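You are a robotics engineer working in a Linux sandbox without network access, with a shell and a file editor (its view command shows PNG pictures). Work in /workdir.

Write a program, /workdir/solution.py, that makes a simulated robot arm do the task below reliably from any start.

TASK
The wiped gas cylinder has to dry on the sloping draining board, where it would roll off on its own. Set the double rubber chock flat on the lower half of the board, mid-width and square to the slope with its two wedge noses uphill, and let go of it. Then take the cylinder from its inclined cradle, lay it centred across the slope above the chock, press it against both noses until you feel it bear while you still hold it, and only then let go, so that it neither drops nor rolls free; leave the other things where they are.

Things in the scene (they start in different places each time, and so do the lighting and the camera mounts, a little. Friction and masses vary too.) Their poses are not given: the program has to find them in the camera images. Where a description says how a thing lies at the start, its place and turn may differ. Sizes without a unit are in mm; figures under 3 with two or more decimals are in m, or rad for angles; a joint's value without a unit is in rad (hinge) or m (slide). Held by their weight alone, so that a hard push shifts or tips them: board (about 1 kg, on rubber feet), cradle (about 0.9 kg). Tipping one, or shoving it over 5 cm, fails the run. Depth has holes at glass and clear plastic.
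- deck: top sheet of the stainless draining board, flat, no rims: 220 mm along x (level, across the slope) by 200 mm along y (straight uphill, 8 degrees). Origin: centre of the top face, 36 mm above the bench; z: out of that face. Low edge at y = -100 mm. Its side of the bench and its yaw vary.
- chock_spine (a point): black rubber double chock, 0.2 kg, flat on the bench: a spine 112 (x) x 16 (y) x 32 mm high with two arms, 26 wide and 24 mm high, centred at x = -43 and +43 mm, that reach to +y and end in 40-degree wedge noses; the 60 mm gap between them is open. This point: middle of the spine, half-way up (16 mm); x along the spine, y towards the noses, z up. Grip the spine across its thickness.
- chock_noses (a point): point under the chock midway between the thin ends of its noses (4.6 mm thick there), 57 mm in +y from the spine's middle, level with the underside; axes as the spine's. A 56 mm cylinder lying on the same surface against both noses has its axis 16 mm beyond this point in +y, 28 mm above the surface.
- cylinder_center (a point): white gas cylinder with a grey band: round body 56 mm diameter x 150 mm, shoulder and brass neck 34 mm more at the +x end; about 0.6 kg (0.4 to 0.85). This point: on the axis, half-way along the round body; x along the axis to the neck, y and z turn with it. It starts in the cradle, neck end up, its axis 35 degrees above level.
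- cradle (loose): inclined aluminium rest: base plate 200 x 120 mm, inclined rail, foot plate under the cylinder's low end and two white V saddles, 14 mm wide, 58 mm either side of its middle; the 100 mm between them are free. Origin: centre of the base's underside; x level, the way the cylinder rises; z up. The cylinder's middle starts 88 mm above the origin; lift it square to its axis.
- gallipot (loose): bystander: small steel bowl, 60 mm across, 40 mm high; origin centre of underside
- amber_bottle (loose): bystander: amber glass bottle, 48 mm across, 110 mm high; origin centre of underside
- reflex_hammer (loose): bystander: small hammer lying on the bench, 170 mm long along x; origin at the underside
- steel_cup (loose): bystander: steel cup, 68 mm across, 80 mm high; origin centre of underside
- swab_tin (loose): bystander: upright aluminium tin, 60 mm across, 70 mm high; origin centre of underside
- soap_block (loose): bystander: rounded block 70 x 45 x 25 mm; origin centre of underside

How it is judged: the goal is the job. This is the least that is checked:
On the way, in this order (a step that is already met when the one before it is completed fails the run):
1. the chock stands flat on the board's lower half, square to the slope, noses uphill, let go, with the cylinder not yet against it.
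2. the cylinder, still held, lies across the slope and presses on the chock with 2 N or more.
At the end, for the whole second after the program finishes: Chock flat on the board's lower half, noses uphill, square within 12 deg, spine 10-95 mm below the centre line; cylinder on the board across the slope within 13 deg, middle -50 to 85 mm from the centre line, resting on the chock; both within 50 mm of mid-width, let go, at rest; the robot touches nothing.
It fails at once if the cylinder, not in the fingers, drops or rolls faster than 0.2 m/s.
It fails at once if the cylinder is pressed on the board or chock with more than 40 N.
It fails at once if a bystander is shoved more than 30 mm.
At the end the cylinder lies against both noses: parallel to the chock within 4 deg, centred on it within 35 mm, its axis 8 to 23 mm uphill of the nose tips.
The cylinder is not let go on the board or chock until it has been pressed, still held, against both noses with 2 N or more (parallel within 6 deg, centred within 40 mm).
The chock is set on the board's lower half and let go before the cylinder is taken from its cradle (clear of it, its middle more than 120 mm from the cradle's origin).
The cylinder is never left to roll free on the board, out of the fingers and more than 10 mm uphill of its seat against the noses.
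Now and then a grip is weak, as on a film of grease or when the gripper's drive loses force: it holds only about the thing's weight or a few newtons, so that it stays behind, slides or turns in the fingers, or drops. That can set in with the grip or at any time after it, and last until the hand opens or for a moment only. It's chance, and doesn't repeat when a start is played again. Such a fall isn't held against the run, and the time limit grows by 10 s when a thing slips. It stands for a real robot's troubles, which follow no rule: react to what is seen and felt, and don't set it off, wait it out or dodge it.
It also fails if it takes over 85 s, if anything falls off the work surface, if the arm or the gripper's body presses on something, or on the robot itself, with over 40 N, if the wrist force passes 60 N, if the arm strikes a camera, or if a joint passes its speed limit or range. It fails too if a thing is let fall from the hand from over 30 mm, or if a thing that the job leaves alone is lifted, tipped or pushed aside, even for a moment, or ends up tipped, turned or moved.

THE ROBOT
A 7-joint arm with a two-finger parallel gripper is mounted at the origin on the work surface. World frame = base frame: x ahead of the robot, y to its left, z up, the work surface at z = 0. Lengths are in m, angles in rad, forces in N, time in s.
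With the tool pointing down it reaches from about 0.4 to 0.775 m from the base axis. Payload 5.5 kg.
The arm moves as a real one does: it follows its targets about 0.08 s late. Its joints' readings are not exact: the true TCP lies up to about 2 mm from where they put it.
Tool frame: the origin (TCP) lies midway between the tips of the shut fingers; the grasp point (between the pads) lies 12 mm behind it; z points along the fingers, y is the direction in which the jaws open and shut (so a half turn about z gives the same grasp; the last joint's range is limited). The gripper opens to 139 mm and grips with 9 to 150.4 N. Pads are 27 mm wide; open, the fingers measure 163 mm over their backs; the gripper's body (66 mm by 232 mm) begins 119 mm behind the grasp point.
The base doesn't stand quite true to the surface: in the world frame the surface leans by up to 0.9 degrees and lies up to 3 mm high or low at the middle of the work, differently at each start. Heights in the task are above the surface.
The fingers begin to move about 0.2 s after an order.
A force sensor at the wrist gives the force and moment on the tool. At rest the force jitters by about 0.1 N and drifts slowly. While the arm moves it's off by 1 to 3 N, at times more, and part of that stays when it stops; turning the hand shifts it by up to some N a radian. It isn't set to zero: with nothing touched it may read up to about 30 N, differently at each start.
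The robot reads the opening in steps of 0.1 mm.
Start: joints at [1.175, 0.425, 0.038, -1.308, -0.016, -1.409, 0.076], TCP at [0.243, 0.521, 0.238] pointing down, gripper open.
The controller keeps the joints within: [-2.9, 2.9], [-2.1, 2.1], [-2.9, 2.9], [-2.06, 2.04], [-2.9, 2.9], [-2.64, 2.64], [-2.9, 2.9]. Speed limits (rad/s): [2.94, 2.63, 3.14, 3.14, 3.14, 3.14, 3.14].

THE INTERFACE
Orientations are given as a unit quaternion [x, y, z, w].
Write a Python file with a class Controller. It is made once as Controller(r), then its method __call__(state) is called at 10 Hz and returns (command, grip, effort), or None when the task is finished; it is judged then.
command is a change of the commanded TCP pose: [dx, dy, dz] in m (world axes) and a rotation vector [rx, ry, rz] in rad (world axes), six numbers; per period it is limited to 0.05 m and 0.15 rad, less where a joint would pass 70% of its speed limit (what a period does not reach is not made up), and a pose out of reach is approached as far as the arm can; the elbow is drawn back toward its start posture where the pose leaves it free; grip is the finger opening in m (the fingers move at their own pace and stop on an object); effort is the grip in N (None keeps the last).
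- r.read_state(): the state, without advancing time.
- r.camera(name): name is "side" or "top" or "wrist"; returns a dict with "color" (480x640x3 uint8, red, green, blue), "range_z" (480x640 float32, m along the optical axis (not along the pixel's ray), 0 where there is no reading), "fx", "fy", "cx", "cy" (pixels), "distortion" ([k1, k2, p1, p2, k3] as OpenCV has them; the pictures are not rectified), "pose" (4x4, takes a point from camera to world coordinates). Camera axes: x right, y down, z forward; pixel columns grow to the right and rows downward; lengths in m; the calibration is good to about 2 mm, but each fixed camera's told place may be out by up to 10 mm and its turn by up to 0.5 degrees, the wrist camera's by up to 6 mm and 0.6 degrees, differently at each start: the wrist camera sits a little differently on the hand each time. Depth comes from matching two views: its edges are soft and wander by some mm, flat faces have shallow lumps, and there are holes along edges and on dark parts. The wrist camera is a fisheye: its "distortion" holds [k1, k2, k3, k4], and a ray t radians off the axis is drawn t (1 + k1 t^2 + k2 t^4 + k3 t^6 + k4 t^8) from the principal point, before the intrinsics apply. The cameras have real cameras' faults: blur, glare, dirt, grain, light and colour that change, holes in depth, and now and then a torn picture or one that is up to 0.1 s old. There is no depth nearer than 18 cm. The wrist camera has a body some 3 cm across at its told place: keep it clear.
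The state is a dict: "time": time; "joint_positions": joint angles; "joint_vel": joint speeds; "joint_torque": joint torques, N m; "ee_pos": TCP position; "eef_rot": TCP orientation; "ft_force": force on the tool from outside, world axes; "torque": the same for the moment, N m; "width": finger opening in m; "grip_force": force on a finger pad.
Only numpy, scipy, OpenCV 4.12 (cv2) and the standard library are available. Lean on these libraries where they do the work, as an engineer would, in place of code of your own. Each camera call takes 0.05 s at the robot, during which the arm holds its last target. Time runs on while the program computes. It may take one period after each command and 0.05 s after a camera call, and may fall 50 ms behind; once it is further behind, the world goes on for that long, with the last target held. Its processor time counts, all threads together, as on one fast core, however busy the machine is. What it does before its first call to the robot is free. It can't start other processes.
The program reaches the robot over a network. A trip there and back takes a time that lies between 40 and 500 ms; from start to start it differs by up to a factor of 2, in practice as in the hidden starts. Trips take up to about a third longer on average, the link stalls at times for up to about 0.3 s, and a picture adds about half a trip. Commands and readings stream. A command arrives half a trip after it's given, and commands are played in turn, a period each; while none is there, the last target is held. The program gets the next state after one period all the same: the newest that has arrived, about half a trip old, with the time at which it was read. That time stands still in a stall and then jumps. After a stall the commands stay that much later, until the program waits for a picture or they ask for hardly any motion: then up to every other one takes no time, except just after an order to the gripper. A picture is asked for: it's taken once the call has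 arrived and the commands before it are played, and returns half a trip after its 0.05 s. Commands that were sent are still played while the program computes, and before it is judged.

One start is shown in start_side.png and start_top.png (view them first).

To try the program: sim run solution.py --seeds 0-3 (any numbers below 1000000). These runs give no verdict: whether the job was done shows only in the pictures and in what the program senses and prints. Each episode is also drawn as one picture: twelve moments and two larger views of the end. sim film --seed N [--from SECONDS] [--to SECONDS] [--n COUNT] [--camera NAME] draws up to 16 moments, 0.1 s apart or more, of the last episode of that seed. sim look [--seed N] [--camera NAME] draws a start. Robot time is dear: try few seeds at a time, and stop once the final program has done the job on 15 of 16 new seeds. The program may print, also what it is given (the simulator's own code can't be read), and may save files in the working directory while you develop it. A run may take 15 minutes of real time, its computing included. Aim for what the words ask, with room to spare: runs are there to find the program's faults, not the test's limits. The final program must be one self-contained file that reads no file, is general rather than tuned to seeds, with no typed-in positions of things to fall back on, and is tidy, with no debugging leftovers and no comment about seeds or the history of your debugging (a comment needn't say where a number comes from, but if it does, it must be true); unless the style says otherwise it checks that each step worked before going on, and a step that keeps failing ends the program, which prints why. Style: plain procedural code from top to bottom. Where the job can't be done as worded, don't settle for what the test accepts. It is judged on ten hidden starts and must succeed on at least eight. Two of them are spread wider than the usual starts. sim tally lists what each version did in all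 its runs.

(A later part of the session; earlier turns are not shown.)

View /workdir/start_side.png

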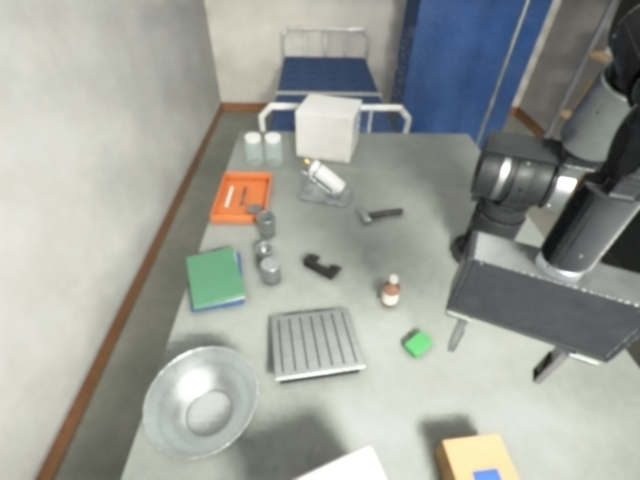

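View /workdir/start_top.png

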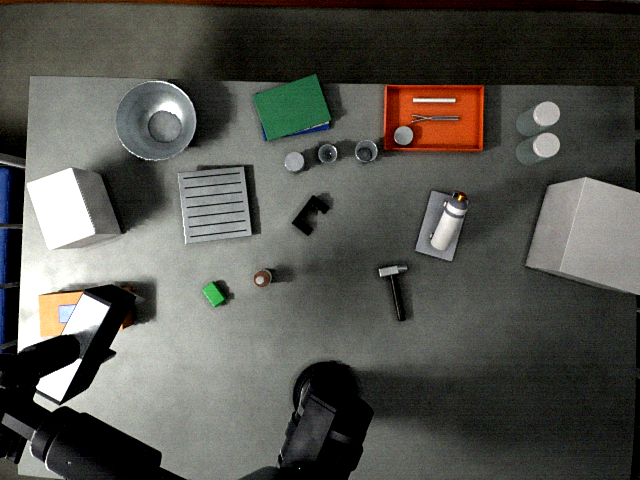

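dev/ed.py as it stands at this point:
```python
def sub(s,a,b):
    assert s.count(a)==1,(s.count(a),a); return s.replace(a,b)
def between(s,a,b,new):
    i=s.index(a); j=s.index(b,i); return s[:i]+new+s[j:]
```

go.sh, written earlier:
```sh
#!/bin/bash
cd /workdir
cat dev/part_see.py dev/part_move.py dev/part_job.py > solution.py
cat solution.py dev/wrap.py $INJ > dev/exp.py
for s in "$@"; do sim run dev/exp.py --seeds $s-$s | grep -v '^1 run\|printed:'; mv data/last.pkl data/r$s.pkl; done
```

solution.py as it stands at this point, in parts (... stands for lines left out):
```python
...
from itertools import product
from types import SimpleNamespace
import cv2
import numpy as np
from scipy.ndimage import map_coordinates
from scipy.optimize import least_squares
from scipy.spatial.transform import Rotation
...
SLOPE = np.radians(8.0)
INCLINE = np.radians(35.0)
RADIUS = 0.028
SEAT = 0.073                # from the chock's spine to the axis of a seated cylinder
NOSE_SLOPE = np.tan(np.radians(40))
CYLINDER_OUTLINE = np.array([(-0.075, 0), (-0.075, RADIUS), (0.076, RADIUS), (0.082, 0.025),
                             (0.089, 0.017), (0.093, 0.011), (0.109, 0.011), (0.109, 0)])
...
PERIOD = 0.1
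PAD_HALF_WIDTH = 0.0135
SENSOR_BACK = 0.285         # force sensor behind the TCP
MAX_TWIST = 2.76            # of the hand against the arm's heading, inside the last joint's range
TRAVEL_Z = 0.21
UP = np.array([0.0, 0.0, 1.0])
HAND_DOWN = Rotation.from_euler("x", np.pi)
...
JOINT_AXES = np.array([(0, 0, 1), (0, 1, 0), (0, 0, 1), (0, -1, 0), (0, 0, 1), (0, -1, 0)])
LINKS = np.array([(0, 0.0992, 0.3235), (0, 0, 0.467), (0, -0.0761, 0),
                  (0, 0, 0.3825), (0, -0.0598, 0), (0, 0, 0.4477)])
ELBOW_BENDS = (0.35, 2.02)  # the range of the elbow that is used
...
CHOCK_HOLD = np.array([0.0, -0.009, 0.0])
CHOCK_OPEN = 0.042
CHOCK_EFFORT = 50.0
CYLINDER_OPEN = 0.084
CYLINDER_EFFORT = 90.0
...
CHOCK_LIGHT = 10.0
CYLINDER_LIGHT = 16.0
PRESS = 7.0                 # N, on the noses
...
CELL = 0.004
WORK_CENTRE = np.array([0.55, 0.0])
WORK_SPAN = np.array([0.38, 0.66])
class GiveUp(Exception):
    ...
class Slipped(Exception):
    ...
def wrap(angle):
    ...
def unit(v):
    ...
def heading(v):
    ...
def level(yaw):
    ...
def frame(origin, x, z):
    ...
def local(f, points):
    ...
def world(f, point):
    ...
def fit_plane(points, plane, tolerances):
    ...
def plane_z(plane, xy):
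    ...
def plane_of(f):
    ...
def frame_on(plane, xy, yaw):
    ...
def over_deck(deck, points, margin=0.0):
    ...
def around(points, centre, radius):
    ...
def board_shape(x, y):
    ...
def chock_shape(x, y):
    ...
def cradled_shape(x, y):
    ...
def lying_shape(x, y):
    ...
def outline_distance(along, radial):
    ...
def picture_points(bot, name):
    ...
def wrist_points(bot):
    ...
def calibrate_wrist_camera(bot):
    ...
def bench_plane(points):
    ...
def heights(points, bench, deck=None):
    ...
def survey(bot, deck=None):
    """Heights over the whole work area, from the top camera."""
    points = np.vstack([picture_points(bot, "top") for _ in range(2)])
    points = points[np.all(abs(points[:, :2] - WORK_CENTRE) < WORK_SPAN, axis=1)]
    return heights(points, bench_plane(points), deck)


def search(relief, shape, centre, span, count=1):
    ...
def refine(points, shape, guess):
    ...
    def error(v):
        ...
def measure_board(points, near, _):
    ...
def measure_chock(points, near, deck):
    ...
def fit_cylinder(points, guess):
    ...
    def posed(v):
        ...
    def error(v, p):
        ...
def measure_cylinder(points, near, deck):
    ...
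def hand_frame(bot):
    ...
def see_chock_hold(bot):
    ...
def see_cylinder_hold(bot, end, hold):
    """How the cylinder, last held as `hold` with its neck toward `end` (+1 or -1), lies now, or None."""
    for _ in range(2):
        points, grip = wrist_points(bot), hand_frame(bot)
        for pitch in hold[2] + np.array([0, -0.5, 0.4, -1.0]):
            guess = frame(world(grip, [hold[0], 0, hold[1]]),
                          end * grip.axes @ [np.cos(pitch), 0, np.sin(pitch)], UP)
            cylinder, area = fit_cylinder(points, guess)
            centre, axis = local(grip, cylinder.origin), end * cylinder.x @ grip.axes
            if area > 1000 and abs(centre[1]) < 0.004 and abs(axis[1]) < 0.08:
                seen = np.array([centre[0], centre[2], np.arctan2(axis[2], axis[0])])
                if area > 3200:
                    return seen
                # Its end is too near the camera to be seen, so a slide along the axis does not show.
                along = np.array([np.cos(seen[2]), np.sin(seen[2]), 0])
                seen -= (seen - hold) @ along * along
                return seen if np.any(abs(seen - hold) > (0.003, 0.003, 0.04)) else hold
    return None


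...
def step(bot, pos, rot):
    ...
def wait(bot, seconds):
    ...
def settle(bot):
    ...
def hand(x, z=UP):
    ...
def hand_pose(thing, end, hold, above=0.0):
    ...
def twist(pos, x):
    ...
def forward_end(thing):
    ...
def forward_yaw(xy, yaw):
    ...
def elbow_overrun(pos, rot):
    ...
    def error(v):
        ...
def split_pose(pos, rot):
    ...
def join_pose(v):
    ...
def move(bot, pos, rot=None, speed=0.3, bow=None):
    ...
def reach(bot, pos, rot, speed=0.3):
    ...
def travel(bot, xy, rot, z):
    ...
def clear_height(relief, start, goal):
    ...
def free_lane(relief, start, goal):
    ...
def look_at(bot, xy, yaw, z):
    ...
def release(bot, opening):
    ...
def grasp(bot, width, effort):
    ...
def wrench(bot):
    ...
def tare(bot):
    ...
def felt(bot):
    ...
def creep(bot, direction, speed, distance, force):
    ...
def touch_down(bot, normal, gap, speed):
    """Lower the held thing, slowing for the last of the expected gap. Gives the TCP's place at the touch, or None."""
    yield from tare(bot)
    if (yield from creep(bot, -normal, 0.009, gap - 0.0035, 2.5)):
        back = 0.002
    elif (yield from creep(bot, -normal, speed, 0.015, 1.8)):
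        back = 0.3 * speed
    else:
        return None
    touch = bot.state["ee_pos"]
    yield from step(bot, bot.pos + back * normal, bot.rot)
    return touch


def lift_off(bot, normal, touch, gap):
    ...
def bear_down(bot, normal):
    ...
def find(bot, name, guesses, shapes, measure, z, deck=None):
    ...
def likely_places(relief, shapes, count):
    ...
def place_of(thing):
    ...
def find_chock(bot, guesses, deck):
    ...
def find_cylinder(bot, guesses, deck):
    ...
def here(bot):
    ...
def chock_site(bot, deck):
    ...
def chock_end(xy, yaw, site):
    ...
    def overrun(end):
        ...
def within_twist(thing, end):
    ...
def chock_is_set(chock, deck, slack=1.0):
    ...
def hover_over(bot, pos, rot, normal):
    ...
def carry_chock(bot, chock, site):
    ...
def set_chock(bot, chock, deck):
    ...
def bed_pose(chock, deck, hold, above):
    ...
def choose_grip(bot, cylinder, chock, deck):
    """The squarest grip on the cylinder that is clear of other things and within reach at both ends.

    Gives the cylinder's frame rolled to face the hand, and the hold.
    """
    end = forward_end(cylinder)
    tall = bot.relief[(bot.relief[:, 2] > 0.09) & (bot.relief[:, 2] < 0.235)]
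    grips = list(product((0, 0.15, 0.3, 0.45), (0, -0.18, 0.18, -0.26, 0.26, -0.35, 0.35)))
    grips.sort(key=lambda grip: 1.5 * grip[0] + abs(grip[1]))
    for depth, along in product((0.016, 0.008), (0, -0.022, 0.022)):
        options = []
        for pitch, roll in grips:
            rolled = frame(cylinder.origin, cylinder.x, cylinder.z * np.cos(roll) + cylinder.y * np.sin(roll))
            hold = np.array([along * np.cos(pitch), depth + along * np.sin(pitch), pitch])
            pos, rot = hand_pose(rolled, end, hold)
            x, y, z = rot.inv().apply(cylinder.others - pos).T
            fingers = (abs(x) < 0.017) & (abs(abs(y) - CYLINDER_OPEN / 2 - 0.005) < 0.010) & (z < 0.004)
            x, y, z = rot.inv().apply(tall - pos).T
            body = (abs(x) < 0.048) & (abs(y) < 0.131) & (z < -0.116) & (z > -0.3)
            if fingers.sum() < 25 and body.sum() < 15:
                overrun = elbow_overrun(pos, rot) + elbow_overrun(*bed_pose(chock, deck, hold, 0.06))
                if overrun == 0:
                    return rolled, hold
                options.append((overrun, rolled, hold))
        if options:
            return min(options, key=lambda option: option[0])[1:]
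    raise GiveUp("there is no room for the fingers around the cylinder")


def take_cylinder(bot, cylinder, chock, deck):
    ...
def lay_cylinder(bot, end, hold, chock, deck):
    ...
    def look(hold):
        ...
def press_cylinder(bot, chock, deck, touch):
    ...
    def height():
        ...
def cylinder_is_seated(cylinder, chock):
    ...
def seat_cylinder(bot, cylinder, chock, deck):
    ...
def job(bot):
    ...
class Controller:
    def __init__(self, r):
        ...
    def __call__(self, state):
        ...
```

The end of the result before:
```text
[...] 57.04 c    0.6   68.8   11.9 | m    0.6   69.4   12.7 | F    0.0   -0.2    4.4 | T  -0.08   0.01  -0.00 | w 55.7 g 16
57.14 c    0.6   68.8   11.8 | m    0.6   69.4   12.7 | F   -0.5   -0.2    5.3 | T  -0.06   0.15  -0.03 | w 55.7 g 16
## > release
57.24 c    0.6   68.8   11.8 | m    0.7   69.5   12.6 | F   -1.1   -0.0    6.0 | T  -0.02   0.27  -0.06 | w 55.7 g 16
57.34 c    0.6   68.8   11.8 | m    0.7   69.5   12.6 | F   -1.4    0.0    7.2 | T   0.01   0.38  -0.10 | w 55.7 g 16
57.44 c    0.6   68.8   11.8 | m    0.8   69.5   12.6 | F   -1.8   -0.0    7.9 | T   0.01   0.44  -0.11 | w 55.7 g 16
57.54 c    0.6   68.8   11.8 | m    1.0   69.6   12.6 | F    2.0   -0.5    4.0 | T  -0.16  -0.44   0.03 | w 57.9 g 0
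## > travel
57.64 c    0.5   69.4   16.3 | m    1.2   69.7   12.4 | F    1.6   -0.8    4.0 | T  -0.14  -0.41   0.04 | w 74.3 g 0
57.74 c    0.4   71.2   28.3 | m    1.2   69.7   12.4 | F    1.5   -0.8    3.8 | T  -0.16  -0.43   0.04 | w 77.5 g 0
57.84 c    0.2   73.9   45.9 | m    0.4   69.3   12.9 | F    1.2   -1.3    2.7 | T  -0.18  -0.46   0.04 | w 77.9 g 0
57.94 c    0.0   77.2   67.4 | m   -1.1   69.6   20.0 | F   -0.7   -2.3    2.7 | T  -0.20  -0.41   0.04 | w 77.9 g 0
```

```bash
cd /workdir; python3 - <<'E'
import sys; sys.path.insert(0,'dev')
from ed import *
s=open('dev/part_see.py').read()
s=sub(s,'''    """Heights over the whole work area, from the top camera."""''','''    """Heights over the whole work area, except under the hand, from the top camera."""''')
s=sub(s,'''    return heights(points, bench_plane(points), deck)
''','''    points = points[np.linalg.norm(points[:, :2] - bot.pos[:2], axis=1) > 0.14]
    return heights(points, bench_plane(points), deck)
''')
s=sub(s,"if area > 3200:","if area > 3200 and end > 0:")
s=sub(s,"# Its end is too near the camera to be seen, so a slide along the axis does not show.","# Without the neck in view, a slide along the axis does not show.")
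s=s.replace("CYLINDER_DEPTH = 0.016\n","")
open('dev/part_see.py','w').write(s)
s=open('dev/part_move.py').read()
s=sub(s,"speed, 0.015, 1.8)","speed, 0.018, 1.8)")
open('dev/part_move.py','w').write(s)
s=open('dev/part_job.py').read()
s=sub(s,"product((0, 0.15, 0.3, 0.45),","product(end * np.array([0, 0.15, 0.3, 0.45]),")
s=sub(s,"1.5 * grip[0] + abs","1.5 * abs(grip[0]) + abs")
open('dev/part_job.py','w').write(s)
E
dev/go.sh; cat solution.py | sed -n '1,60p;255,900p'; awk 'length>120' solution.py
```

```text
"""Chock a gas cylinder on a sloping draining board.

The top camera finds each thing roughly, the wrist camera measures it, and the wrist force guides
every contact. The job is a generator: each `yield` is one command to the robot.
"""
from itertools import product
from types import SimpleNamespace

import cv2
import numpy as np
from scipy.ndimage import map_coordinates
from scipy.optimize import least_squares
from scipy.spatial.transform import Rotation

cv2.setNumThreads(1)

# The things (m, rad).
SLOPE = np.radians(8.0)
INCLINE = np.radians(35.0)
RADIUS = 0.028
SEAT = 0.073                # from the chock's spine to the axis of a seated cylinder
NOSE_SLOPE = np.tan(np.radians(40))
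CYLINDER_OUTLINE = np.array([(-0.075, 0), (-0.075, RADIUS), (0.076, RADIUS), (0.082, 0.025),
                             (0.089, 0.017), (0.093, 0.011), (0.109, 0.011), (0.109, 0)])

# The robot.
PERIOD = 0.1
PAD_HALF_WIDTH = 0.0135
SENSOR_BACK = 0.285         # force sensor behind the TCP
MAX_TWIST = 2.76            # of the hand against the arm's heading, inside the last joint's range
TRAVEL_Z = 0.21
UP = np.array([0.0, 0.0, 1.0])
HAND_DOWN = Rotation.from_euler("x", np.pi)
# Axes of joints 1 to 6 and the link after each, fitted to the robot's own readings.
JOINT_AXES = np.array([(0, 0, 1), (0, 1, 0), (0, 0, 1), (0, -1, 0), (0, 0, 1), (0, -1, 0)])
LINKS = np.array([(0, 0.0992, 0.3235), (0, 0, 0.467), (0, -0.0761, 0),
                  (0, 0, 0.3825), (0, -0.0598, 0), (0, 0, 0.4477)])
ELBOW_BENDS = (0.35, 2.02)  # the range of the elbow that is used

# The grips: a hold is the thing's origin ahead of and above the TCP, and its pitch in the hand.
CHOCK_HOLD = np.array([0.0, -0.009, 0.0])
CHOCK_OPEN = 0.042
CHOCK_EFFORT = 50.0
CYLINDER_OPEN = 0.084
CYLINDER_EFFORT = 90.0
# Light grips for setting down: the thing levels itself, and slides in the fingers rather than be jammed.
CHOCK_LIGHT = 10.0
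CYLINDER_LIGHT = 16.0
PRESS = 7.0                 # N, on the noses

# Height maps.
CELL = 0.004
WORK_CENTRE = np.array([0.55, 0.0])
WORK_SPAN = np.array([0.38, 0.66])


class GiveUp(Exception):
    """The job cannot be finished; the message says why."""


    misfit = []
    for c, s in zip(np.cos(yaws), np.sin(yaws)):
        model, patch = (a.astype(np.float32) for a in shape(c * u + s * v, c * v - s * u))
        model = cv2.GaussianBlur(model, (0, 0), 1.0) * patch
        error = (cv2.filter2D(height**2, -1, patch, borderType=cv2.BORDER_CONSTANT)
                 - 2 * cv2.filter2D(height, -1, model, borderType=cv2.BORDER_CONSTANT))
        misfit.append(1 + error / np.sum(model**2))
    best, turn = np.min(misfit, axis=0), np.argmin(misfit, axis=0)
    found = []
    for _ in range(count):
        i, j = np.unravel_index(best.argmin(), size)
        found.append((best[i, j], low + CELL * np.array([i, j]), yaws[turn[i, j]]))
        best[max(i - 15, 0):i + 16, max(j - 15, 0):j + 16] = np.inf
    return found


def refine(points, shape, guess):
    """Slide and turn a frame in its own plane until the shape fits. Gives (frame, misfit)."""
    model = cv2.GaussianBlur(shape(*np.mgrid[-160:161, -160:161] * 0.001)[0], (0, 0), 2.0)
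    p = local(guess, points)
    p = p[shape(p[:, 0], p[:, 1])[1] & (p[:, 2] < model.max() + 0.009)]
    if len(p) < 500:
        return guess, np.inf
    p = p[::len(p) // 4000 + 1]

    def error(v):
        c, s = np.cos(v[2]), np.sin(v[2])
        xy = (p[:, :2] - v[:2]) @ np.array([[c, -s], [s, c]])
        return map_coordinates(model, xy.T * 1000 + 160, order=1) - p[:, 2]

    fit = least_squares(error, np.zeros(3), x_scale=(1, 1, 15), loss="soft_l1", f_scale=0.004, max_nfev=30)
    found = frame(world(guess, np.r_[fit.x[:2], 0]), guess.axes @ level(fit.x[2]), guess.z)
    return found, np.sum(fit.fun**2) / np.sum((fit.fun + p[:, 2])**2)


def measure_board(points, near, _):
    """The deck's frame, with the bench's plane under it, or None if the board is not there."""
    bench = bench_plane(points)
    _, xy, yaw = search(heights(points, bench), board_shape, near, 0.2)[0]
    base, _ = refine(points, board_shape, frame_on(bench, xy, yaw))
    base, misfit = refine(points, board_shape, base)
    guess = frame(world(base, [0, 0, 0.036]), base.x, base.z - np.tan(SLOPE) * base.y)
    plane = fit_plane(around(points, base.origin, 0.095), plane_of(guess), (0.008, 0.003, 0.002))
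    deck = frame_on(plane, base.origin, heading(base.x))
    deck.bench = bench
    if misfit < 0.1 and deck.z @ guess.z > np.cos(np.radians(2.5)):
        return deck
    return None


def measure_chock(points, near, deck):
    """The frame under the spine of a chock standing flat on the bench or deck, or None."""
    bench = bench_plane(points)
    relief = heights(points, bench, deck)
    _, xy, yaw = search(relief[relief[:, 2] < 0.042], chock_shape, near, 0.2)[0]
    if over_deck(deck, xy):
        points, support = points[over_deck(deck, points)], plane_of(deck)
    else:
        points, support = points[~over_deck(deck, points, 0.008)], bench
    support = fit_plane(around(points, xy, 0.1), support, (0.006, 0.003, 0.002))
    chock, _ = refine(points, chock_shape, frame_on(support, xy, yaw))
    chock, misfit = refine(points, chock_shape, chock)
    return chock if misfit < 0.2 else None


def fit_cylinder(points, guess):
    """Fit the cylinder's surface from a guessed frame. Gives (frame, mm² of it seen from above)."""
    points = points[np.linalg.norm(points - guess.origin, axis=1) < 0.15]

    def posed(v):
        return frame(world(guess, v[:3]), guess.axes @ np.r_[1, v[3:]], UP)

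    def error(v, p):
        q = local(posed(v), p)
        return outline_distance(q[:, 0], np.hypot(q[:, 1], q[:, 2]))

    v = np.zeros(5)
    for tolerance in (0.025, 0.012, 0.006, 0.003):
        upper = points[local(posed(v), points)[:, 2] > -0.003]
        near = upper[abs(error(v, upper)) < tolerance]
        if len(near) < 200:
            return guess, 0
        v = least_squares(error, v, args=(near[::len(near) // 700 + 1],), x_scale=(1, 1, 1, 15, 15),
                          loss="soft_l1", f_scale=tolerance / 5, max_nfev=12).x
    on_surface = local(posed(v), near[abs(error(v, near)) < 0.0015])
    return posed(v), 25 * len(np.unique(np.rint(on_surface[:, :2] / 0.005), axis=0))


def measure_cylinder(points, near, deck):
    """The frame of the cylinder, in its cradle or lying anywhere near, or None."""
    bench = bench_plane(points)
    relief = heights(points, bench, deck)
    _, xy, yaw = search(relief, cradled_shape, near, 0.15)[0]
    cradled = frame(np.r_[xy, plane_z(bench, xy) + 0.088], level(yaw) + np.tan(INCLINE) * UP, UP)
    fits = [fit_cylinder(points, cradled)]
    if fits[0][1] < 6500 or fits[0][0].x[2] < 0.4:
        for _, xy, yaw in search(relief, lying_shape, near, 0.3, 2):
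            top = around(points, xy, 0.012)[:, 2]
            if len(top):
                centre = np.r_[xy, np.median(top) - RADIUS]
                fits += [fit_cylinder(points, frame(centre, end * level(yaw), UP)) for end in (1, -1)]
    cylinder, area = max(fits, key=lambda fit: fit[1])
    return cylinder if area > 5000 else None


def hand_frame(bot):
    """Origin at the TCP, x as the tool's, z back along the fingers."""
    axes = Rotation.from_quat(bot.state["eef_rot"]).as_matrix()
    return frame(bot.state["ee_pos"], axes[:, 0], -axes[:, 2])


def see_chock_hold(bot):
    """How the chock lies in the hand, from the top of its spine ahead of the fingers."""
    p = local(hand_frame(bot), wrist_points(bot))
    p = p[(abs(p[:, 1]) < 0.004) & (p[:, 0] > 0.02) & (p[:, 0] < 0.046) & (abs(p[:, 2] - 0.02) < 0.04)]
    if len(p) < 30:
        return CHOCK_HOLD
    rise, top = least_squares(lambda v: v[0] * p[:, 0] + v[1] - p[:, 2], [0, 0.023],
                              loss="soft_l1", f_scale=0.001).x
    pitch = np.arctan(rise)
    pitch = pitch if 0.07 < abs(pitch) < 0.6 else 0.0
    height = top + (rise - np.tan(pitch)) * 0.033 - 0.032 / np.cos(pitch)
    return np.array([0.0, min(height, CHOCK_HOLD[1] + 0.003), pitch])


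def see_cylinder_hold(bot, end, hold):
    """How the cylinder, last held as `hold` with its neck toward `end` (+1 or -1), lies now, or None."""
    for _ in range(2):
        points, grip = wrist_points(bot), hand_frame(bot)
        for pitch in hold[2] + np.array([0, -0.5, 0.4, -1.0]):
            guess = frame(world(grip, [hold[0], 0, hold[1]]),
                          end * grip.axes @ [np.cos(pitch), 0, np.sin(pitch)], UP)
            cylinder, area = fit_cylinder(points, guess)
            centre, axis = local(grip, cylinder.origin), end * cylinder.x @ grip.axes
            if area > 1000 and abs(centre[1]) < 0.004 and abs(axis[1]) < 0.08:
                seen = np.array([centre[0], centre[2], np.arctan2(axis[2], axis[0])])
                if area > 3200 and end > 0:
                    return seen
                # Without the neck in view, a slide along the axis does not show.
                along = np.array([np.cos(seen[2]), np.sin(seen[2]), 0])
                seen -= (seen - hold) @ along * along
                return seen if np.any(abs(seen - hold) > (0.003, 0.003, 0.04)) else hold
    return None


# ---------------------------------------------------------------- moving

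def step(bot, pos, rot):
    """Command one period's motion, and notice if the fingers have lost what they held."""
    command = np.r_[pos - bot.pos, (rot * bot.rot.inv()).as_rotvec()]
    bot.pos, bot.rot = pos, rot
    before = bot.state["time"]
    yield command, bot.opening, bot.effort
    bot.fresh = bot.state["time"] > before + 0.05
    if bot.state["width"] < bot.held_width - 0.004:
        bot.held_width = 0.0
        raise Slipped


def wait(bot, seconds):
    for _ in range(round(seconds / PERIOD)):
        yield from step(bot, bot.pos, bot.rot)


def settle(bot):
    """Wait until the arm stands still at its target. If it never gets there, start from where it is."""
    still = 0
    for _ in range(25):
        before = bot.state["ee_pos"]
        yield from wait(bot, PERIOD)
        if not bot.fresh:
            continue
        still = still + 1 if np.linalg.norm(bot.state["ee_pos"] - before) < 0.0006 else 0
        behind = np.linalg.norm(bot.state["ee_pos"] - bot.pos)
        turn = (Rotation.from_quat(bot.state["eef_rot"]) * bot.rot.inv()).magnitude()
        if still and behind < 0.002 and turn < 0.008:
            return True
        if still == 7:
            break
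    bot.pos, bot.rot = bot.state["ee_pos"].copy(), Rotation.from_quat(bot.state["eef_rot"])
    return False


def hand(x, z=UP):
    """The hand's orientation with its x axis along `x`, its fingers pointing against `z`."""
    return Rotation.from_matrix(frame(None, x, -z).axes)


def hand_pose(thing, end, hold, above=0.0):
    """The hand's pose that has a held thing at (or above) a frame, hand's x along `end` times its x."""
    c, s = np.cos(hold[2]), np.sin(hold[2])
    x, z = c * end * thing.x - s * thing.z, s * end * thing.x + c * thing.z
    return thing.origin + above * thing.z - hold[0] * x - hold[1] * z, hand(x, z)


def twist(pos, x):
    return wrap(heading(x) - heading(pos))


def forward_end(thing):
    """+1 or -1: the end of a thing's x axis that points away from the robot."""
    return 1 if abs(twist(thing.origin, thing.x)) < np.pi / 2 else -1


def forward_yaw(xy, yaw):
    return yaw if abs(twist(xy, level(yaw))) < np.pi / 2 else yaw + np.pi


def elbow_overrun(pos, rot):
    """How far, in rad, a pose would take the elbow out of its range with the arm in its usual posture."""
    def error(v):
        tip, axes = np.zeros(3), np.eye(3)
        for turn, link in zip(Rotation.from_rotvec(JOINT_AXES * np.insert(v, 2, 0)[:, None]).as_matrix(), LINKS):
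            axes = axes @ turn
            tip = tip + axes @ link
        return np.r_[tip - pos, axes[:, 2] - fingers]

    fingers = rot.apply(UP)
    fit = least_squares(error, [heading(pos), 0.4, -1.5, 0, -1.2], method="lm", max_nfev=120)
    bend = -fit.x[2]
    return abs(bend - np.clip(bend, *ELBOW_BENDS)) + 10 * np.linalg.norm(fit.fun) * (fit.cost > 1e-8)


def split_pose(pos, rot):
    """A pose as radius, heading, height, the hand's twist and its tilt."""
    axis = np.cross(-UP, rot.apply(UP))
    tilt = axis / np.sinc(np.arcsin(min(np.linalg.norm(axis), 1)) / np.pi)
    x = (Rotation.from_rotvec(-tilt) * rot).apply([1, 0, 0])
    return np.r_[np.hypot(*pos[:2]), heading(pos), pos[2], twist(pos, x), tilt]


def join_pose(v):
    rot = Rotation.from_rotvec(v[4:]) * Rotation.from_euler("z", v[1] + v[3]) * HAND_DOWN
    return v[0] * level(v[1]) + v[2] * UP, rot


def move(bot, pos, rot=None, speed=0.3, bow=None):
    """Move smoothly to a pose: straight, or swung about the base and bowed outward by `bow`."""
    start, a = bot.pos, split_pose(bot.pos, bot.rot)
    change = split_pose(pos, bot.rot if rot is None else rot) - a
    distance = np.linalg.norm(pos - start)
    turn = max(abs(change[3]), np.linalg.norm([change[1] + change[3], *change[4:]]))
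    seconds = max(1.5 * distance / speed, 1.1 * turn, np.sqrt(6 * distance), np.sqrt(1.5 * turn))
    for u in np.linspace(0, 1, int(seconds / PERIOD) + 2)[1:]:
        u = u * u * (3 - 2 * u)
        swung, turned = join_pose(a + u * change)
        if bow is None:
            yield from step(bot, start + u * (pos - start), turned)
        else:
            yield from step(bot, swung + 4 * u * (1 - u) * bow * level(heading(swung)), turned)


def reach(bot, pos, rot, speed=0.3):
    """Move straight to a pose and make sure that the arm is there."""
    for _ in range(3):
        if np.linalg.norm(pos - bot.pos) > 1e-6 or (rot * bot.rot.inv()).magnitude() > 1e-6:
            yield from move(bot, pos, rot, speed)
        if (yield from settle(bot)):
            return
    raise GiveUp(f"the arm does not reach {np.round(pos, 3)}")


def travel(bot, xy, rot, z):
    """Rise to height z, or at least to the travelling height, then swing over a place."""
    if bot.pos[2] < min(z, TRAVEL_Z) - 0.01:
        yield from move(bot, np.r_[bot.pos[:2], min(z, TRAVEL_Z)])
    yield from move(bot, np.r_[xy[:2], z], rot, speed=0.45, bow=0.0)


def clear_height(relief, start, goal):
    """The TCP height at which the chock and the hand clear everything on the swing between two places."""
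    radii = np.linspace(np.hypot(*start[:2]), np.hypot(*goal[:2]), 15)
    way = radii[:, None] * np.array([level(a) for a in np.linspace(heading(start), heading(goal), 15)])
    tall = relief[relief[:, 2] > 0.02]
    gap = np.linalg.norm(tall[:, None, :2] - way[:, :2], axis=2).min(axis=1)
    needed = np.r_[tall[gap < 0.115, 2] + 0.045, tall[gap < 0.155, 2] - 0.09, np.full(5, 0.10)]
    return min(np.sort(needed)[-5], TRAVEL_Z)


def free_lane(relief, start, goal):
    """The bow of a long swing that leaves least under the cylinder, should it fall."""
    sweep = heading(goal) - heading(start)
    if abs(sweep) < 0.6:
        return 0.0
    share = (heading(relief.T) - heading(start)) / sweep
< truncated lines 346-365 >
...  if abs(bot.state["width"] - opening) < 0.004:
            return
        yield from wait(bot, PERIOD)
    raise GiveUp("the fingers do not open")


def grasp(bot, width, effort):
    """Shut the fingers on a thing of known width."""
    bot.opening, bot.effort = 0.0, effort
    for _ in range(20):
        before = bot.state["width"]
        yield from wait(bot, PERIOD)
        if bot.fresh and before < width + 0.004 and abs(bot.state["width"] - before) < 0.002:
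            break
    if abs(bot.state["width"] - width) > 0.004:
        raise Slipped
    bot.held_width = bot.state["width"]


# ---------------------------------------------------------------- feeling

def wrench(bot):
    return np.r_[bot.state["ft_force"], bot.state["torque"]]


def tare(bot):
    """Take the force and moment at rest as zero."""
    readings = []
    for _ in range(3):
        yield from wait(bot, PERIOD)
        readings.append(wrench(bot))
    bot.zero = np.mean(readings, axis=0)


def felt(bot):
    return (wrench(bot) - bot.zero)[:3]


def creep(bot, direction, speed, distance, force):
    """Move slowly until a force resists. The arm is stiff, so it holds while no readings arrive."""
    start = bot.pos
    while (bot.pos - start) @ direction < distance:
        yield from step(bot, bot.pos + direction * speed * PERIOD * bot.fresh, bot.rot)
        if -felt(bot) @ direction > force:
            return True
    return False


def touch_down(bot, normal, gap, speed):
    """Lower the held thing, slowing for the last of the expected gap. Gives the TCP's place at the touch, or None."""
    yield from tare(bot)
    if (yield from creep(bot, -normal, 0.009, gap - 0.0035, 2.5)):
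        back = 0.002
    elif (yield from creep(bot, -normal, speed, 0.018, 1.8)):
        back = 0.3 * speed
    else:
        return None
    touch = bot.state["ee_pos"]
    yield from step(bot, bot.pos + back * normal, bot.rot)
    return touch


def lift_off(bot, normal, touch, gap):
    """Raise the held thing until it hangs a gap above where it touched. True if it hangs free."""
    yield from step(bot, bot.pos + (gap - (bot.pos - touch) @ normal) * normal, bot.rot)
    yield from wait(bot, 0.3)
    for n in range(20):
        if (bot.state["ee_pos"] - touch) @ normal > 0.7 * gap and felt(bot) @ normal < 2.0:
            return True
        yield from step(bot, bot.pos + 0.00015 * normal * (bot.fresh and n > 2), bot.rot)
    return False


def bear_down(bot, normal):
    """Press along a normal until the force has stood for a moment. Gives the mean wrench, or None."""
    loads = []
    for _ in range(40):
        lack = PRESS - felt(bot) @ normal
        yield from step(bot, bot.pos - 1.5e-5 * lack * normal * bot.fresh, bot.rot)
        if felt(bot) @ normal > 0.6 * PRESS and bot.fresh:
            loads.append(wrench(bot) - bot.zero)
        if len(loads) == 4:
            return np.mean(loads, axis=0)
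    return None


# ---------------------------------------------------------------- the job

def find(bot, name, guesses, shapes, measure, z, deck=None):
    """Look at each guessed (xy, yaw) with the wrist camera; failing that, search the bench anew."""
    for search_anew in (False, True):
        if search_anew:
            yield from travel(bot, *bot.home, bot.home[0][2])
            yield from settle(bot)
            guesses = likely_places(survey(bot, deck), shapes, 3)
        for xy, yaw in guesses:
            yield from look_at(bot, xy, yaw, z)
            for _ in range(2):
                found = measure(wrist_points(bot), xy, deck)
                if found is not None:
                    return found
    raise GiveUp(f"the {name} cannot be found")


def likely_places(relief, shapes, count):
    places = [place for shape in shapes for place in search(relief, shape, WORK_CENTRE, WORK_SPAN, count)]
    return [(xy, forward_yaw(xy, yaw)) for _, xy, yaw in sorted(places, key=lambda place: place[0])[:count]]


def place_of(thing):
    return [(thing.origin[:2], forward_yaw(thing.origin, heading(thing.x)))]


def find_chock(bot, guesses, deck):
    return (yield from find(bot, "chock, standing flat,", guesses, [chock_shape], measure_chock, TRAVEL_Z, deck))


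def find_cylinder(bot, guesses, deck):
    """The cylinder once it lies still under the camera, with the points seen around it."""
    for _ in range(8):
        first = yield from find(bot, "cylinder", guesses, [cradled_shape, lying_shape], measure_cylinder, 0.24, deck)
        points = wrist_points(bot)
        cylinder, area = fit_cylinder(points, first)
        still = area > 5000 and np.linalg.norm(local(first, cylinder.origin)[1:]) < 0.002
        if still and np.linalg.norm(cylinder.origin[:2] - bot.pos[:2]) < 0.16:
            near = points[np.linalg.norm(points - cylinder.origin, axis=1) < 0.11]
            x, y, z = local(cylinder, near).T
            cylinder.others = near[outline_distance(x, np.hypot(y, z)) > 0.006]
            return cylinder
        guesses = place_of(first)
    raise GiveUp("the cylinder does not come to rest within reach")


def here(bot):
    """Where the hand is, as a guess at where a thing that it let go of lies."""
    return [(bot.state["ee_pos"][:2], heading(hand_frame(bot).x))]


def chock_site(bot, deck):
    """The chock's place on the lower half of the deck, as low as leaves room for the gripper's body."""
    for y in (-0.058, -0.045, -0.032):
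        site = frame(world(deck, [0, y, 0]), deck.x, deck.z)
        p = local(site, bot.relief)
        if np.sum((abs(p[:, 0]) < 0.055) & (abs(p[:, 1]) < 0.136) & (p[:, 2] > 0.125) & (p[:, 2] < 0.3)) < 10:
            break
    return site


def chock_end(xy, yaw, site):
    """+1 or -1: which way round to grip the chock, so that the wrist's range allows the turn.

    The hand may fall a little short at the pick: the closing jaws turn the chock square to them.
    """
    def overrun(end):
        pick, place = twist(xy, end * level(yaw)), twist(site.origin, end * site.x)
        return abs(pick) > MAX_TWIST + 0.17, max(abs(place), MAX_TWIST), abs(pick - place) + abs(place)
    return min((1, -1), key=overrun)


def within_twist(thing, end):
    """A frame turned about its z axis as far as the wrist's range demands."""
    wanted = twist(thing.origin, end * thing.x)
    return frame(thing.origin, thing.axes @ level(np.clip(wanted, -MAX_TWIST, MAX_TWIST) - wanted), thing.z)


def chock_is_set(chock, deck, slack=1.0):
    x, y, z = local(deck, chock.origin)
    square = abs(wrap(heading(chock.x) - heading(deck.x))) < np.radians(4) * slack
    return square and abs(x) < 0.016 * slack and abs(y + 0.05) < 0.022 + 0.008 * slack and abs(z) < 0.006


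def hover_over(bot, pos, rot, normal):
    """Line the hand up over a pose without coming nearer to it than 12 mm. Gives the gap."""
    gap = (bot.pos - pos) @ normal
    if np.linalg.norm(pos + gap * normal - bot.pos) > 0.003 or (rot * bot.rot.inv()).magnitude() > 0.008:
        gap = max(gap, 0.012)
        yield from reach(bot, pos + gap * normal, rot, speed=0.05)
    return gap


def carry_chock(bot, chock, site):
    """Pick the chock up by its spine, set it down at the site and let go."""
    end = chock_end(chock.origin, heading(chock.x), site)
    chock, site = within_twist(chock, end), within_twist(site, end)

    bot.opening = CHOCK_OPEN
    pos, rot = hand_pose(chock, end, CHOCK_HOLD)
    yield from move(bot, np.r_[pos[:2], TRAVEL_Z - 0.02], rot)
    yield from reach(bot, pos + 0.035 * chock.z, rot)
    yield from reach(bot, pos, rot, speed=0.08)
    yield from grasp(bot, 0.016, CHOCK_EFFORT)

    pos, rot = hand_pose(site, end, CHOCK_HOLD)
    yield from move(bot, bot.pos + 0.012 * chock.z, speed=0.05)
    yield from travel(bot, pos, rot, clear_height(bot.relief, bot.pos, pos))
    yield from settle(bot)
    yield from reach(bot, *hand_pose(site, end, see_chock_hold(bot), 0.02), speed=0.15)
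    bot.effort = CHOCK_LIGHT
    pos, rot = hand_pose(site, end, see_chock_hold(bot))
    gap = yield from hover_over(bot, pos, rot, site.z)
    if (yield from touch_down(bot, site.z, gap, 0.004)) is None:
        print("the chock was not felt to touch the board")
    yield from release(bot, CHOCK_OPEN)


def set_chock(bot, chock, deck):
    """Move the chock until the camera finds it standing as it should."""
    site = chock_site(bot, deck)
    for _ in range(5):
        try:
            yield from carry_chock(bot, chock, site)
        except Slipped:
            print("the chock slipped from the fingers")
            yield from release(bot, CHOCK_OPEN)
        chock = yield from find_chock(bot, here(bot), deck)
        if chock_is_set(chock, deck):
            return chock
        print("the chock is not in its place yet")
    raise GiveUp("the chock could not be set on the board")


def bed_pose(chock, deck, hold, above):
    """The hand's pose that has the cylinder over its bed: centred on the chock, just uphill of the noses."""
    end = forward_end(chock)
    aside = hold[0] * np.cos(hold[2]) + hold[1] * np.sin(hold[2])
    aside -= np.clip(aside, -0.01, 0.01)  # the lower finger must stay between the chock's arms
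    spot = world(chock, [end * aside, SEAT + 0.005, 0])
    bed = frame_on(plane_of(deck), spot, heading(chock.x))
    return hand_pose(bed, end, hold, RADIUS + above)


def choose_grip(bot, cylinder, chock, deck):
    """The squarest grip on the cylinder that is clear of other things and within reach at both ends.

    Gives the cylinder's frame rolled to face the hand, and the hold.
    """
    end = forward_end(cylinder)
    tall = bot.relief[(bot.relief[:, 2] > 0.09) & (bot.relief[:, 2] < 0.235)]
    grips = list(product(end * np.array([0, 0.15, 0.3, 0.45]), (0, -0.18, 0.18, -0.26, 0.26, -0.35, 0.35)))
    grips.sort(key=lambda grip: 1.5 * abs(grip[0]) + abs(grip[1]))
    for depth, along in product((0.016, 0.008), (0, -0.022, 0.022)):
        options = []
        for pitch, roll in grips:
            rolled = frame(cylinder.origin, cylinder.x, cylinder.z * np.cos(roll) + cylinder.y * np.sin(roll))
            hold = np.array([along * np.cos(pitch), depth + along * np.sin(pitch), pitch])
            pos, rot = hand_pose(rolled, end, hold)
            x, y, z = rot.inv().apply(cylinder.others - pos).T
            fingers = (abs(x) < 0.017) & (abs(abs(y) - CYLINDER_OPEN / 2 - 0.005) < 0.010) & (z < 0.004)
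            x, y, z = rot.inv().apply(tall - pos).T
            body = (abs(x) < 0.048) & (abs(y) < 0.131) & (z < -0.116) & (z > -0.3)
            if fingers.sum() < 25 and body.sum() < 15:
                overrun = elbow_overrun(pos, rot) + elbow_overrun(*bed_pose(chock, deck, hold, 0.06))
                if overrun == 0:
                    return rolled, hold
                options.append((overrun, rolled, hold))
        if options:
            return min(options, key=lambda option: option[0])[1:]
    raise GiveUp("there is no room for the fingers around the cylinder")


def take_cylinder(bot, cylinder, chock, deck):
    """Grip the cylinder and lift it, square to its axis. Gives the hold, or None if it had to be put back."""
    end = forward_end(cylinder)
    rolled, planned = choose_grip(bot, cylinder, chock, deck)
    pos, rot = hand_pose(rolled, end, planned)
    bot.opening = CYLINDER_OPEN
    yield from reach(bot, pos + 0.085 * (rolled.z + 0.7 * cylinder.x[2] * cylinder.x), rot)
    closer, area = fit_cylinder(wrist_points(bot), cylinder)  # from here the camera's own errors hardly count
    shift = local(rolled, closer.origin)
    if area > 4000 and np.all(abs(shift) < 0.008):
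        rolled = frame(world(rolled, shift * (0, 1, 1)), closer.x, rolled.z)
    pos, rot = hand_pose(rolled, end, planned)
    yield from reach(bot, pos, rot, speed=0.15)
    yield from grasp(bot, 2 * RADIUS, CYLINDER_EFFORT)
    yield from reach(bot, pos + 0.014 * rolled.z, rot, speed=0.05)

    hold = see_cylinder_hold(bot, end, planned)
    firm = bot.state["grip_force"] > CYLINDER_EFFORT / 2
    if firm and hold is not None and np.all(abs(hold - planned) < (0.008, 0.004, 0.06)):
        yield from move(bot, bot.pos + 0.022 * rolled.z)
        return hold
    print("the grip on the cylinder is weak: putting it back")
    bot.effort = CYLINDER_LIGHT
    gap = 0.0
    if hold is not None and hold[1] > planned[1] - 0.009:
        gap = yield from hover_over(bot, *hand_pose(rolled, end, hold), rolled.z)
    yield from touch_down(bot, rolled.z, gap, 0.003)
    yield from release(bot, CYLINDER_OPEN)
    yield from move(bot, bot.pos + 0.05 * rolled.z)
    return None


def lay_cylinder(bot, end, hold, chock, deck):
    """Lay the held cylinder on the deck just above the noses. Gives the TCP's place as it touches."""
    def look(hold):
        hold = see_cylinder_hold(bot, end, hold)
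        if hold is None or abs(hold[2]) > 0.8:
            yield from wait(bot, 0.5)  # if it has just fallen, the fingers will show it
            raise GiveUp("the cylinder has turned too far in the fingers to be laid down")
        return hold

    pos, rot = bed_pose(chock, deck, hold, 0.1)
    if elbow_overrun(np.r_[pos[:2], TRAVEL_Z - 0.02], rot) == 0:
        pos[2] = TRAVEL_Z - 0.02
    yield from move(bot, np.r_[bot.pos[:2], TRAVEL_Z - 0.01], speed=0.2)
    yield from move(bot, pos, rot, speed=0.32, bow=free_lane(bot.relief, bot.pos, pos))
    yield from settle(bot)
    hold = yield from look(hold)
    yield from reach(bot, *bed_pose(chock, deck, hold, 0.016), speed=0.2)
    bot.effort = CYLINDER_LIGHT
    hold = yield from look(hold)
    gap = yield from hover_over(bot, *bed_pose(chock, deck, hold, 0.0), deck.z)
    touch = yield from touch_down(bot, deck.z, gap, 0.002)
    if touch is None:
        raise GiveUp("the cylinder does not touch the board")
    return touch


def press_cylinder(bot, chock, deck, touch):
    """Press the held cylinder on both noses and ease it down them into its seat. True if both bore.

    Pushed along the deck, the light chock would slide before it bore much. So the cylinder is
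    pressed down on the noses a hair above the deck, which pins the chock, and whatever force is
    felt then is the noses'.
    """
    def height():
        return (bot.state["ee_pos"] - touch) @ deck.z

    uphill = unit(chock.y - chock.y @ deck.z * deck.z)
    for attempt in range(3):
        free = yield from lift_off(bot, deck.z, touch, 0.0018)
        if attempt == 0:
            yield from creep(bot, -uphill, 0.008, 0.004, 3.0)
            if not (yield from creep(bot, -uphill, 0.005, 0.014, 1.0)):
                raise GiveUp("the cylinder does not meet the chock")
        yield from creep(bot, -uphill, 0.005, 0.003 if attempt else 0.001, 8.0)  # squares the chock to it

        load = yield from bear_down(bot, deck.z)
        if not free or load is None or height() < 0.0004:
            print("the cylinder came down on the deck, not on the noses")
            continue
        force, moment = (v @ chock.axes for v in np.split(load, 2))
```

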